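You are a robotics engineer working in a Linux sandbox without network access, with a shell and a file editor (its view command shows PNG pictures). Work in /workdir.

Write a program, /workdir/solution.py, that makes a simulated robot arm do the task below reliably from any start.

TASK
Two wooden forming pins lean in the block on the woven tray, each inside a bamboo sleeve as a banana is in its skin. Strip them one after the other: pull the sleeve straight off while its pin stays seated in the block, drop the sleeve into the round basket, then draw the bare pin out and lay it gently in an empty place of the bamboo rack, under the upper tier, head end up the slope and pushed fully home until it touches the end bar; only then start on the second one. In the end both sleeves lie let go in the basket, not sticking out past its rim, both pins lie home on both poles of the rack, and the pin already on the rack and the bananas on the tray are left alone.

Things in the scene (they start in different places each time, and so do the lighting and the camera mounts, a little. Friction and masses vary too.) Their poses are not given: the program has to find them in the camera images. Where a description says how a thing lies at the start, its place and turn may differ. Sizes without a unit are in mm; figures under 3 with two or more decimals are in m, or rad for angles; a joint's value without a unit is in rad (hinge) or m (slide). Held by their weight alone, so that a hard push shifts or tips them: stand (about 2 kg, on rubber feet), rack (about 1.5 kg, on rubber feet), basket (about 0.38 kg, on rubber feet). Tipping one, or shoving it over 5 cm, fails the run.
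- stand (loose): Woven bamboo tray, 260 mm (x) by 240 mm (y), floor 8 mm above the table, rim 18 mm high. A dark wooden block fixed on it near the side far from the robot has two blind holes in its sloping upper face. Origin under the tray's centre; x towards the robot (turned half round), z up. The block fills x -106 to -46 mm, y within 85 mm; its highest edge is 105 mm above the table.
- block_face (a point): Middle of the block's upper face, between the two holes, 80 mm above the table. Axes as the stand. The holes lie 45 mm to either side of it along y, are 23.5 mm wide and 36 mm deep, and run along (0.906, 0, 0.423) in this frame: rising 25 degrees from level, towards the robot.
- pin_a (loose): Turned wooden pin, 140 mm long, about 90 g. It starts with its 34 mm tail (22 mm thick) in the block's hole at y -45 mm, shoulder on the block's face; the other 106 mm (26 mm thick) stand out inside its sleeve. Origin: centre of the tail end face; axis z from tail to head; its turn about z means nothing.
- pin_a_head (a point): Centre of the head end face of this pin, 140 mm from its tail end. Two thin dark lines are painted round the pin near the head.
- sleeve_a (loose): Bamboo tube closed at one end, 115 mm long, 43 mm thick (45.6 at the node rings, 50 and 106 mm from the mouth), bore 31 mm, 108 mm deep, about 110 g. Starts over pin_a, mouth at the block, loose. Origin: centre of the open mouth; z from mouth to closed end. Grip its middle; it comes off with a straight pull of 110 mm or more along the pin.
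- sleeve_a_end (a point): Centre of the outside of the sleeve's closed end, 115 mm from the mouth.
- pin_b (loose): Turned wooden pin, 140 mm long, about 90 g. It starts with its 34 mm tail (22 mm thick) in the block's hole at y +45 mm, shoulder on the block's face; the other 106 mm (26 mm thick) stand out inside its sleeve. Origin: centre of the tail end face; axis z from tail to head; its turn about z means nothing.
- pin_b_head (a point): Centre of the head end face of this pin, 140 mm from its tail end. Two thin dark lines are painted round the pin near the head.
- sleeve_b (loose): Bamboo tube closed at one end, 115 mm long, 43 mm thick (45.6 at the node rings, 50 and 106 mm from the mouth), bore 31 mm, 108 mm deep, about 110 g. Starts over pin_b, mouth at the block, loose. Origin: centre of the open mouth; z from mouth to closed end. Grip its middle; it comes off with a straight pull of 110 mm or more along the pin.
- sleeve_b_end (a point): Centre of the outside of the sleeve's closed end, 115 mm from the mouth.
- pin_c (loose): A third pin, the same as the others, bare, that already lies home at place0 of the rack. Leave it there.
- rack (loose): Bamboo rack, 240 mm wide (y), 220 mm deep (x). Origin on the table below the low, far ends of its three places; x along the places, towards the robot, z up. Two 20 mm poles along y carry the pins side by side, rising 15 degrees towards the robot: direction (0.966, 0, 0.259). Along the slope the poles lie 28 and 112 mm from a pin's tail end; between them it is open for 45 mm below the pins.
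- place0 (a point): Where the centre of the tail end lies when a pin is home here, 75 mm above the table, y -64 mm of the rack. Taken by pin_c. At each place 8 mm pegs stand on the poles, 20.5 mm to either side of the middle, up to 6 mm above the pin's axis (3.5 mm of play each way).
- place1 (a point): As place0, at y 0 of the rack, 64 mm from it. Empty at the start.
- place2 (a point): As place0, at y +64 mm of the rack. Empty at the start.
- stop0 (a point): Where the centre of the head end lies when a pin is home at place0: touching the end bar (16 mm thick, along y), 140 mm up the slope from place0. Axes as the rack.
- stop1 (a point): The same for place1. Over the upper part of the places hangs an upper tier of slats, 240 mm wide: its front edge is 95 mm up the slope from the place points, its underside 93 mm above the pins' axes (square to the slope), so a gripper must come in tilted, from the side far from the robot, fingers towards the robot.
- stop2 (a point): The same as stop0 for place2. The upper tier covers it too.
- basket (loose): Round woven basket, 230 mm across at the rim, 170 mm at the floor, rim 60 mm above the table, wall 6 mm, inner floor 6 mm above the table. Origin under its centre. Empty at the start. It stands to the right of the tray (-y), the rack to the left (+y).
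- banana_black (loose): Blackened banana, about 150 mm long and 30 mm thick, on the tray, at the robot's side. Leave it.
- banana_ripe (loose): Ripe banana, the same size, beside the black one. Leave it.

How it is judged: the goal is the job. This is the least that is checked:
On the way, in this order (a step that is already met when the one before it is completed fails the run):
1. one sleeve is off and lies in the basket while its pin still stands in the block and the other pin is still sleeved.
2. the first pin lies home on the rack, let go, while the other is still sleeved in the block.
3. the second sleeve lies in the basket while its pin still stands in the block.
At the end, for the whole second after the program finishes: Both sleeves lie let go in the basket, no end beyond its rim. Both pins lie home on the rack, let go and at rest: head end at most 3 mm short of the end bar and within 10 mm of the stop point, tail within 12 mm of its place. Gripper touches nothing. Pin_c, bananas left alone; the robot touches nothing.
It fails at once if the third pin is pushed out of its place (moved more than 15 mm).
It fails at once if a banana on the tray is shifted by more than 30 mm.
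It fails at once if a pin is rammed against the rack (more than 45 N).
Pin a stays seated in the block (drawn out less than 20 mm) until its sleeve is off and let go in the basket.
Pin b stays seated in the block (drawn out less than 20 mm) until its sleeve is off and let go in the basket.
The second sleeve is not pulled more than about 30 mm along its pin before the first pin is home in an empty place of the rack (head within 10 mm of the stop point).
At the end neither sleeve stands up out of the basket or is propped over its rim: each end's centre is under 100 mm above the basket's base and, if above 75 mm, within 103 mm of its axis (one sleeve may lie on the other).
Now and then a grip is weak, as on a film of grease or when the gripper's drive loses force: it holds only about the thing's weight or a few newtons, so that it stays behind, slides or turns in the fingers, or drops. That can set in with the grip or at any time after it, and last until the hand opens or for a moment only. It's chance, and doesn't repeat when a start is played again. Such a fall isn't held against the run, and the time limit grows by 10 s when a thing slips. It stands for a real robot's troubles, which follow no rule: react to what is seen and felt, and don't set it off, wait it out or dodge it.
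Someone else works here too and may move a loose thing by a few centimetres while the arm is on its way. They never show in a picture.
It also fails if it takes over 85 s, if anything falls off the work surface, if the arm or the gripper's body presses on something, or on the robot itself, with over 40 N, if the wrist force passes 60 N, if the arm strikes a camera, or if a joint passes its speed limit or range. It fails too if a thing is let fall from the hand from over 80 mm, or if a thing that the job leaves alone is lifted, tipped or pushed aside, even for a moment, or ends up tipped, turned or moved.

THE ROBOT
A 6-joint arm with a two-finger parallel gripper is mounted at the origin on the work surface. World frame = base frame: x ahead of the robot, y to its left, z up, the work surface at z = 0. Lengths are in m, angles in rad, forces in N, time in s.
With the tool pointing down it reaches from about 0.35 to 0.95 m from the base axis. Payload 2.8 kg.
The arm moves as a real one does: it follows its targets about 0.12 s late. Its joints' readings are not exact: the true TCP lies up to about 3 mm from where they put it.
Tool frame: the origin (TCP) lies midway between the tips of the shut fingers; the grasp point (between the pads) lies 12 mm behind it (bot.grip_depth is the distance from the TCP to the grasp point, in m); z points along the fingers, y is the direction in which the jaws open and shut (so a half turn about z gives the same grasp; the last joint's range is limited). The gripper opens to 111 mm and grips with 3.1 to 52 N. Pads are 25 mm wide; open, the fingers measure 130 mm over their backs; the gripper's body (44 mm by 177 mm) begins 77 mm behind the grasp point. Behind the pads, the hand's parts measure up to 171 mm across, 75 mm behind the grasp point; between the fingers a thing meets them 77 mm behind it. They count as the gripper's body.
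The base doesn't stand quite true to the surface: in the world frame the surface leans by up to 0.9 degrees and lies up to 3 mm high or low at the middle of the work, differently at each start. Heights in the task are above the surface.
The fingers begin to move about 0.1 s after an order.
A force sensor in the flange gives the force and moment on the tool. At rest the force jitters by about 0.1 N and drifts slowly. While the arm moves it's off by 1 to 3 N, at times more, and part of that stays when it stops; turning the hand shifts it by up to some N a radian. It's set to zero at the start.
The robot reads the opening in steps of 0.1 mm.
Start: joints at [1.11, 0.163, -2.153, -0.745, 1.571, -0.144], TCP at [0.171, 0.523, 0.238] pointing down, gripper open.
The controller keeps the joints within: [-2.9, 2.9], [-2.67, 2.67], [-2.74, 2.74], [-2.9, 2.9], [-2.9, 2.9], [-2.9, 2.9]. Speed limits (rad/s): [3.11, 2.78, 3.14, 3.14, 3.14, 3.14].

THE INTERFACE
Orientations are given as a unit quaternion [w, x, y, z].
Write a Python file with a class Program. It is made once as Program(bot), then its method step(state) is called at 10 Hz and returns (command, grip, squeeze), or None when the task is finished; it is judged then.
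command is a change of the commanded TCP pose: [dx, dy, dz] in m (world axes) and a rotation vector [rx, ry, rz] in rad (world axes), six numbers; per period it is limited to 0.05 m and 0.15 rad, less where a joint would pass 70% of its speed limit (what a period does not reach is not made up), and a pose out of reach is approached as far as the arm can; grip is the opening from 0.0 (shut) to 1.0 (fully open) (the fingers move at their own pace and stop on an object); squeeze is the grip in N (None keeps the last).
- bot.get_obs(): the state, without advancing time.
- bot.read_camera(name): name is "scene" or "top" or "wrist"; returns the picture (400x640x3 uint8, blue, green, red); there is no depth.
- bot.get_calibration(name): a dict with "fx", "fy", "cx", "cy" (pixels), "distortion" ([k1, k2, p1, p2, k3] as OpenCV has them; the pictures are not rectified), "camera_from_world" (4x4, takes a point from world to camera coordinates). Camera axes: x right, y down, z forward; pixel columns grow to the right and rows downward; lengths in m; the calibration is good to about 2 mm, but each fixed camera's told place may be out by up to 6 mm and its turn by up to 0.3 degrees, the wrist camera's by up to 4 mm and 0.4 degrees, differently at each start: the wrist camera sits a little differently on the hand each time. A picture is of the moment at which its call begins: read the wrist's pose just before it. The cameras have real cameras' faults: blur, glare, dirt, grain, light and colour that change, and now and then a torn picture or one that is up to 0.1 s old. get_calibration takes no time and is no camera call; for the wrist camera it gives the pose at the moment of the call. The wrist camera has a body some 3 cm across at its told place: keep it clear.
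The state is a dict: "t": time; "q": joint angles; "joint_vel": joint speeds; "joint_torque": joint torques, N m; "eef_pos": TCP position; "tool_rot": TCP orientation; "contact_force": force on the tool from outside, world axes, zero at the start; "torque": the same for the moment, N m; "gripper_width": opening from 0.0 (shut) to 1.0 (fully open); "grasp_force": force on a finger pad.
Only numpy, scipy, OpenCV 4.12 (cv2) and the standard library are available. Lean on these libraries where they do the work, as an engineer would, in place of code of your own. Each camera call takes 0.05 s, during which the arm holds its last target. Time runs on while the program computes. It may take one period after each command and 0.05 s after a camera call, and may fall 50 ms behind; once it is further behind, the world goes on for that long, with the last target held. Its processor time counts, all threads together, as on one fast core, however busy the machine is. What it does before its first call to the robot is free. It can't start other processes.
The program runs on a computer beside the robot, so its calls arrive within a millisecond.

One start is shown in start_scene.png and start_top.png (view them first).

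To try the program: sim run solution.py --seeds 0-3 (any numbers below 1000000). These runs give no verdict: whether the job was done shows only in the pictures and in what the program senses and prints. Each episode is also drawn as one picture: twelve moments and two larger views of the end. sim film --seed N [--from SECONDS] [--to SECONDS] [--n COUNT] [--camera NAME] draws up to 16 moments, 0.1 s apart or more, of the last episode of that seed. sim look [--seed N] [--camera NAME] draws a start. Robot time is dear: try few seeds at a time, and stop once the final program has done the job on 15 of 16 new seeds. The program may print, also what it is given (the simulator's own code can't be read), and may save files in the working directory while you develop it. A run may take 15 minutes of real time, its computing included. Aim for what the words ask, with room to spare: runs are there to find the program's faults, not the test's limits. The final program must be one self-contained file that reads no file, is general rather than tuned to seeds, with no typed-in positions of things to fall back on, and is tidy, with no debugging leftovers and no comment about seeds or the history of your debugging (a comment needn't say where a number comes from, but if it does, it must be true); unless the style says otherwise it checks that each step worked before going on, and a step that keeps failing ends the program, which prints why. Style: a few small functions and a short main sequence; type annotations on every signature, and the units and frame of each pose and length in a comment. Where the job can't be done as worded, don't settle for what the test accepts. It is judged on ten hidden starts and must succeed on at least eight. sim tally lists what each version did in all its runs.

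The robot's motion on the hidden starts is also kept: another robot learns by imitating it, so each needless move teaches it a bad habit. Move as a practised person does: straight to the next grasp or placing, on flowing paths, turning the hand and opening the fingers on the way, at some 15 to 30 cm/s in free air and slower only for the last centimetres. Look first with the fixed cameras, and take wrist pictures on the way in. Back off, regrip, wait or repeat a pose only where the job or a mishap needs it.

```bash
cd /workdir; ls -la; sim --help; nproc; python3 -c "import cv2,scipy,numpy;print(cv2.__version__,scipy.__version__,numpy.__version__)"; pip list 2>/dev/null
```

View /workdir/start_scene.png

View /workdir/start_top.png

```text
total 540
drwxr-xr-x  3 agent agent   4096 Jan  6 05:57 .
drwxr-xr-x 23 root  root    4096 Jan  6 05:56 ..
drwxr-xr-x  2 agent agent   4096 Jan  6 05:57 pics
-rw-r--r--  1 agent agent 250450 Jan  1  1970 start_scene.png
-rw-r--r--  1 agent agent 284471 Jan  1  1970 start_top.png
usage: sim [-h] {run,look,film,tally} ...

positional arguments:
  {run,look,film,tally}

options:
  -h, --help            show this help message and exit
4
4.12.0 1.16.1 2.3.5
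```

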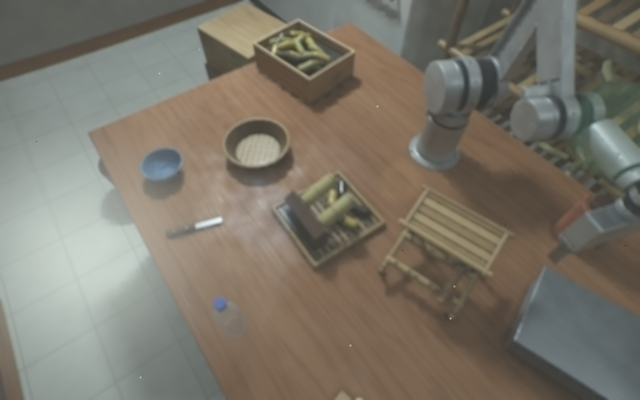

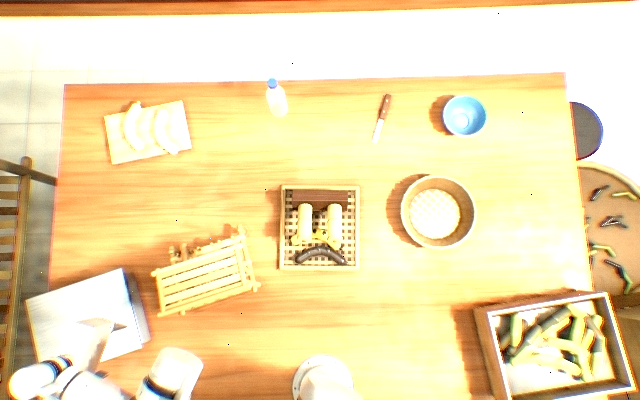

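```bash
cd /workdir; for c in run look film tally; do sim $c -h; done; ls pics; sim look --seed 1; sim look --seed 1 --camera wrist; ls pics
```

```text
usage: sim run [-h] [--seeds SEEDS] [--film] program

positional arguments:
  program

options:
  -h, --help     show this help message and exit
  --seeds SEEDS
  --film
usage: sim look [-h] [--seed SEED] [--camera CAMERA]

options:
  -h, --help       show this help message and exit
  --seed SEED
  --camera CAMERA
usage: sim film [-h] [--seed SEED] [--from START] [--to STOP] [--n N]
                [--camera CAMERA]

options:
  -h, --help       show this help message and exit
  --seed SEED
  --from START
  --to STOP
  --n N
  --camera CAMERA
usage: sim tally [-h] [program]

positional arguments:
  program

options:
  -h, --help  show this help message and exit
picture: /workdir/pics/look_1.png
picture: /workdir/pics/look_2.png
look_1.png
look_2.png
```

View /workdir/pics/look_1.png

View /workdir/pics/look_2.png

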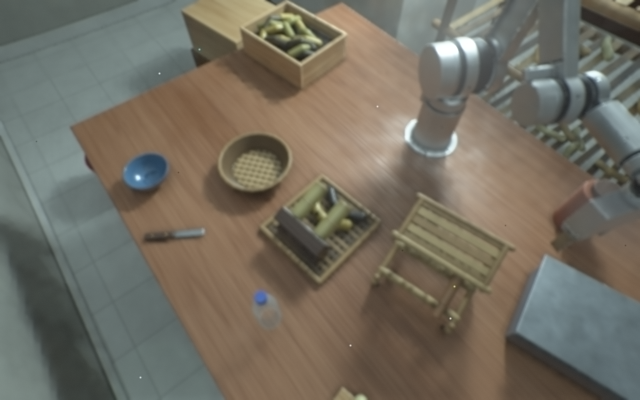

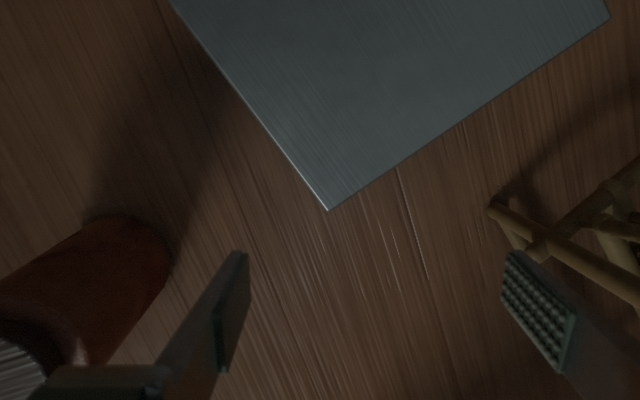

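```bash
cd /workdir; mkdir -p data dev; cat > dev/grab.py <<'E'
import numpy as np, cv2, pickle, os, glob
class Program:
    def __init__(s, bot):
        s.bot=bot
    def step(s, st):
        b=s.bot; d={'st':st}
        for c in ['scene','top','wrist']:
            d[c]=(b.get_calibration(c),[b.read_camera(c) for _ in range(2)])
        n=len(glob.glob('/workdir/data/start_*.pkl'))
        pickle.dump(d,open(f'/workdir/data/start_{n}_{os.getpid()}.pkl','wb'))
        np.set_printoptions(precision=4,suppress=True)
        if n==0:
            print(st, b.grip_depth, [a for a in dir(b) if a[0]!='_'])
            for c in ['scene','top','wrist']: print(c,d[c][0], np.linalg.inv(d[c][0]['camera_from_world']))
        return None
E
time sim run dev/grab.py --seeds 0; ls data pics
```

```text
seed 0: ran (1.6 s)
  peaks (forces smoothed over 0.04 s; joint_speed as a share of its limit): {'wrist_N': 0.01, 'joint_speed': 0.0}
  printed:
    {'t': 0.0, 'q': array([ 1.1096,  0.1631, -2.1538, -0.7445,  1.5708, -0.1444]), 'joint_vel': array([ 0.0006, -0.0007, -0.0017, -0.0009, -0.0016, -0.0002]), 'joint_torque': array([ -0.0362, -30.511 ,  16.4693,  -4.3653,  -0.0059,   0.0036]), 'eef_pos': array([0.1711, 0.5222, 0.2378]), 'tool_rot': array([ 0.0004,  0.8098,  0.5867, -0.0007]), 'contact_force': array([0., 0., 0.]), 'torque': array([-0.    , -0.0005,  0.0003]), 'grasp_force': 0.0, 'gripper_width': 1.0005767844268205} 0.0115 ['PlanningError', 'get_calibration', 'get_obs', 'grip_depth', 'read_camera']
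    scene {'fx': 365.2888888888889, 'fy': 365.2888888888889, 'cx': 319.5, 'cy': 199.5, 'distortion': array([-0.05,  0.06,  0.  ,  0.  ,  0.  ]), 'camera_from_world': array([[-0.8083,  0.5886,  0.0128,  0.411 ],
           [ 0.4973,  0.6942, -0.5203, -0.2023],
           [-0.3152, -0.4142, -0.8539,  1.3303],
           [ 0.    ,  0.    ,  0.    ,  1.    ]])} [[-0.8083  0.4973 -0.3152  0.8521]
     [ 0.5886  0.6942 -0.4142  0.4496]
     [ 0.0128 -0.5203 -0.8539  1.0254]
     [ 0.      0.      0.      1.    ]]
    top {'fx': 399.5, 'fy': 399.5, 'cx': 321.1, 'cy': 208.5, 'distortion': array([0.0338, 0.    , 0.    , 0.    , 0.    ]), 'camera_from_world': array([[-0.0073, -1.    , -0.0066, -0.0136],
           [-0.9913,  0.0081, -0.1311,  0.5336],
           [ 0.1311,  0.0056, -0.9913,  1.229 ],
           [ 0.    ,  0.    ,  0.    ,  1.    ]])} [[-0.0073 -0.9913  0.1311  0.3677]
     [-1.      0.0081  0.0056 -0.0248]
     [-0.0066 -0.1311 -0.9913  1.2882]
     [ 0.      0.      0.      1.    ]]
    wrist {'fx': 407.2888888888889, 'fy': 407.2888888888889, 'cx': 325.42777777777775, 'cy': 199.9333333333333, 'distortion': array([0., 0., 0., 0., 0.]), 'camera_from_world': array([[ 0.9501, -0.312 , -0.0003,  0.0236],
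           [-0.2984, -0.9088,  0.2917,  0.4877],
           [-0.0913, -0.2771, -0.9565,  0.5662],
           [ 0.    ,  0.    ,  0.    ,  1.    ]])} [[ 0.9501 -0.2984 -0.0913  0.1748]
     [-0.312  -0.9088 -0.2771  0.6074]
     [-0.0003  0.2917 -0.9565  0.3994]
     [ 0.      0.      0.      1.    ]]
1 run
data:
start_0_1028.pkl

pics:
look_1.png
look_2.png

real	0m17.935s
user	0m0.044s
sys	0m0.012s
```

```bash
cd /workdir; time sim run dev/grab.py --seeds 1-11 | grep -v peaks; ls data pics; cat > dev/mont.py <<'E'
import pickle,glob,cv2,numpy as np
fs=sorted(glob.glob('data/start_*.pkl'))
for c in ['top','scene']:
    ims=[pickle.load(open(f,'rb'))[c][1][0] for f in fs][:12]
    cv2.imwrite(f'pics/m_{c}.png',np.vstack([np.hstack(ims[i:i+3]) for i in range(0,12,3)]))
E
python3 dev/mont.py
```

```text
seed 1: ran (1.65 s, 0.05 s of it while the program computed)
seed 2: ran (1.6 s)
seed 3: ran (1.6 s)
seed 4: ran (1.6 s)
seed 5: ran (1.6 s)
seed 6: ran (1.6 s)
seed 7: ran (1.67 s, 0.07 s of it while the program computed)
seed 8: ran (1.77 s, 0.17 s of it while the program computed)
seed 9: ran (1.6 s)
seed 10: ran (1.6 s)
seed 11: ran (1.6 s)
11 run
data:
start_0_1028.pkl
start_10_4103.pkl
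start_11_4208.pkl
start_1_1395.pkl
start_2_1397.pkl
start_3_1394.pkl
start_4_1400.pkl
start_5_2419.pkl
start_6_2685.pkl
start_7_2691.pkl
start_8_2688.pkl
start_9_3110.pkl

pics:
look_1.png
look_2.png

real	1m2.821s
user	0m0.040s
sys	0m0.086s
```

View /workdir/pics/m_top.png

View /workdir/pics/m_scene.png

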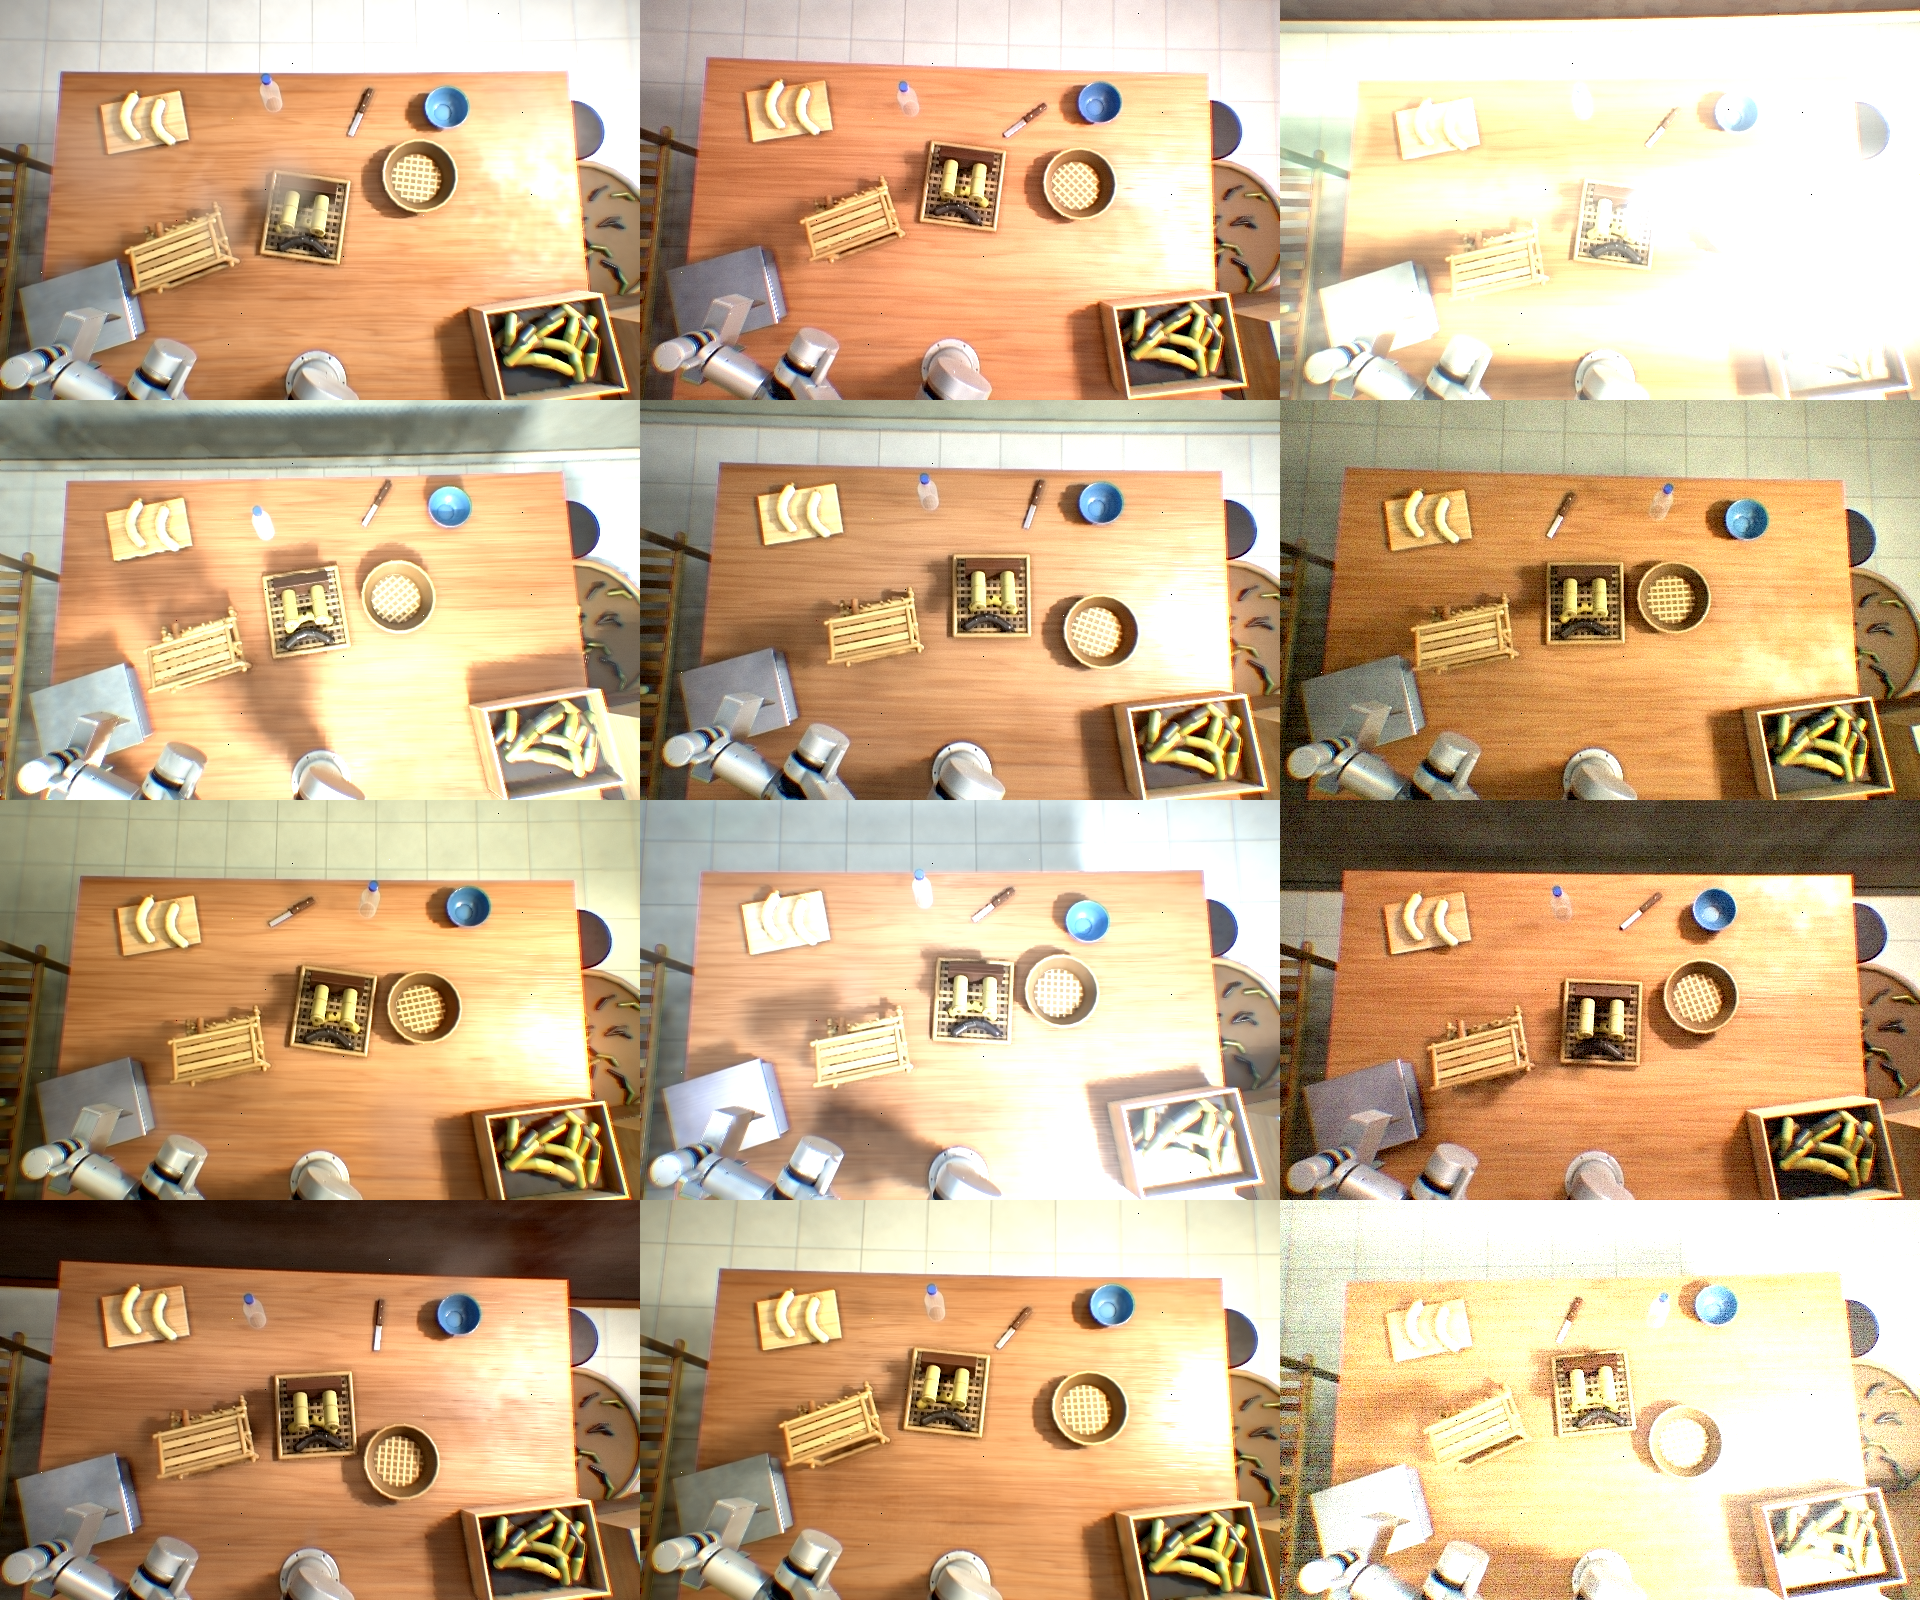

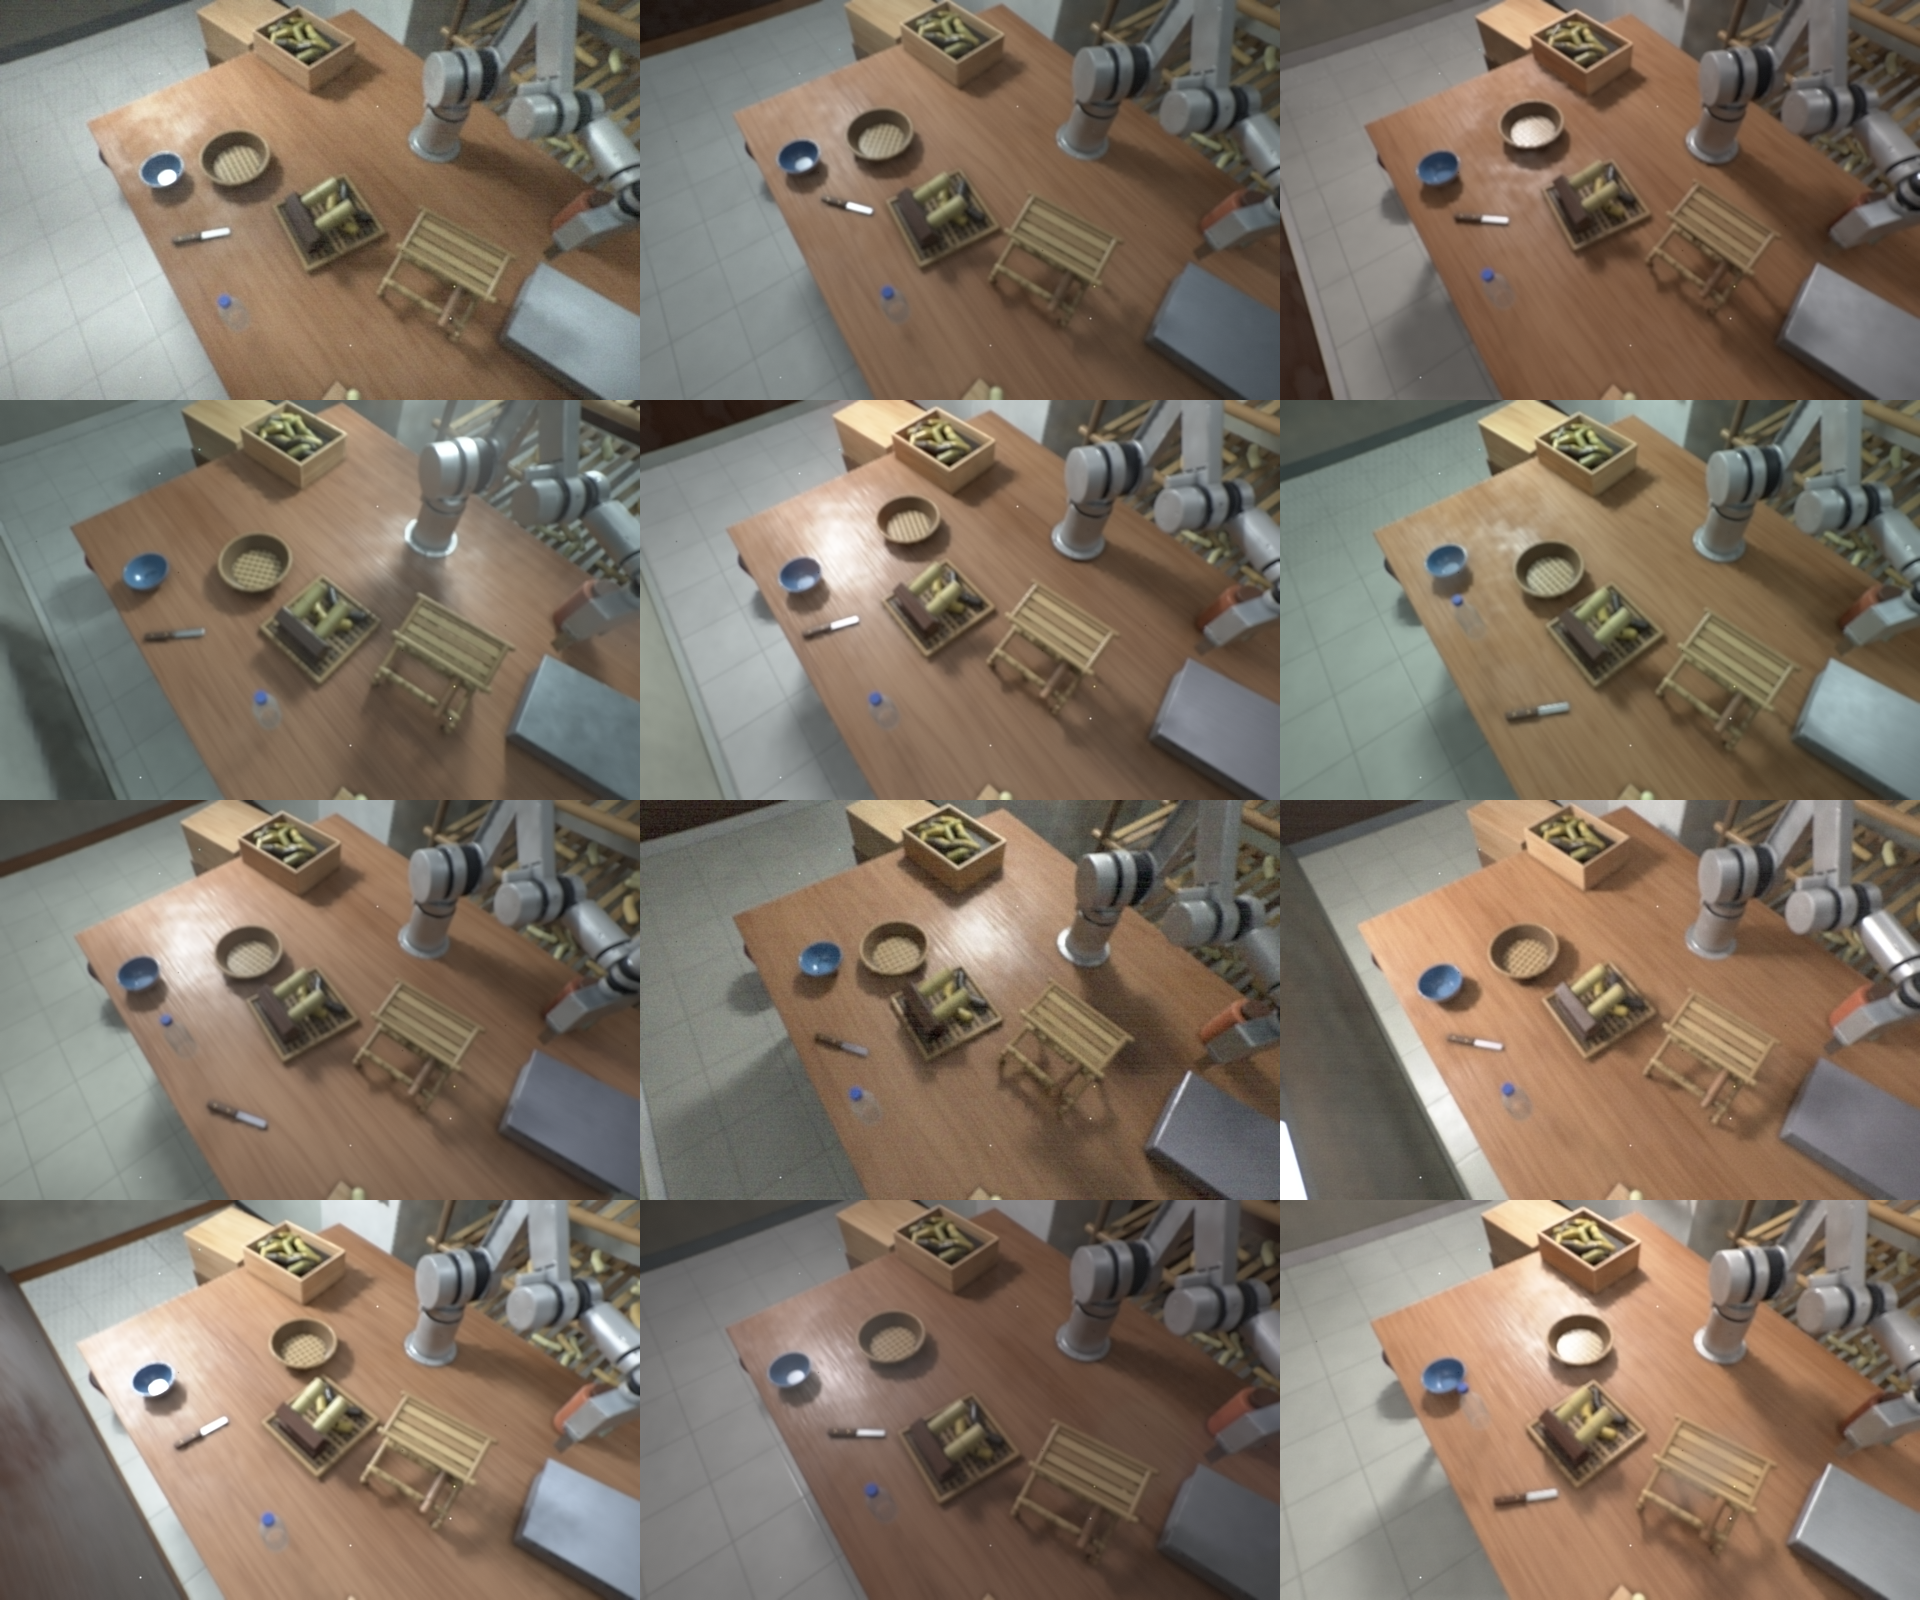

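```bash
cd /workdir; cat > dev/u.py <<'E'
import pickle,glob,cv2,numpy as np
np.set_printoptions(precision=4,suppress=True,linewidth=160)
def K(c): return np.array([[c['fx'],0,c['cx']],[0,c['fy'],c['cy']],[0,0,1]])
def ray(c,uv):
    p=cv2.undistortPoints(np.array([[uv]],float),K(c),np.array(c['distortion']))[0,0]
    T=np.linalg.inv(c['camera_from_world']); d=T[:3,:3]@[p[0],p[1],1]
    return T[:3,3],d/np.linalg.norm(d)
def onz(c,uv,z):
    o,d=ray(c,uv); return o+d*(z-o[2])/d[2]
def tri(*pairs):
    A=np.zeros((3,3));b=np.zeros(3)
    for c,uv in pairs:
        o,d=ray(c,uv);M=np.eye(3)-np.outer(d,d);A+=M;b+=M@o
    return np.linalg.solve(A,b)
E
python3 -c "
import sys;sys.path.insert(0,'dev')
from u import *
d=pickle.load(open(glob.glob('data/start_0_*')[0],'rb'))
c=d['top'][0]
print(onz(c,(306,217),.018),onz(c,(419,177),.06),onz(c,(185,225),.07))
a=cv2.resize(d['top'][1][0][130:310,110:470],None,fx=4,fy=4,interpolation=cv2.INTER_CUBIC)
b=cv2.resize(d['scene'][1][0][120:350,180:540],None,fx=4,fy=4,interpolation=cv2.INTER_CUBIC)
cv2.imwrite('pics/z.png',np.vstack([a,b]))
"
```

View /workdir/pics/z.png

```text
[0.5087 0.0309 0.018 ] [ 0.6268 -0.3242  0.06  ] [0.4814 0.3981 0.07  ]
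```

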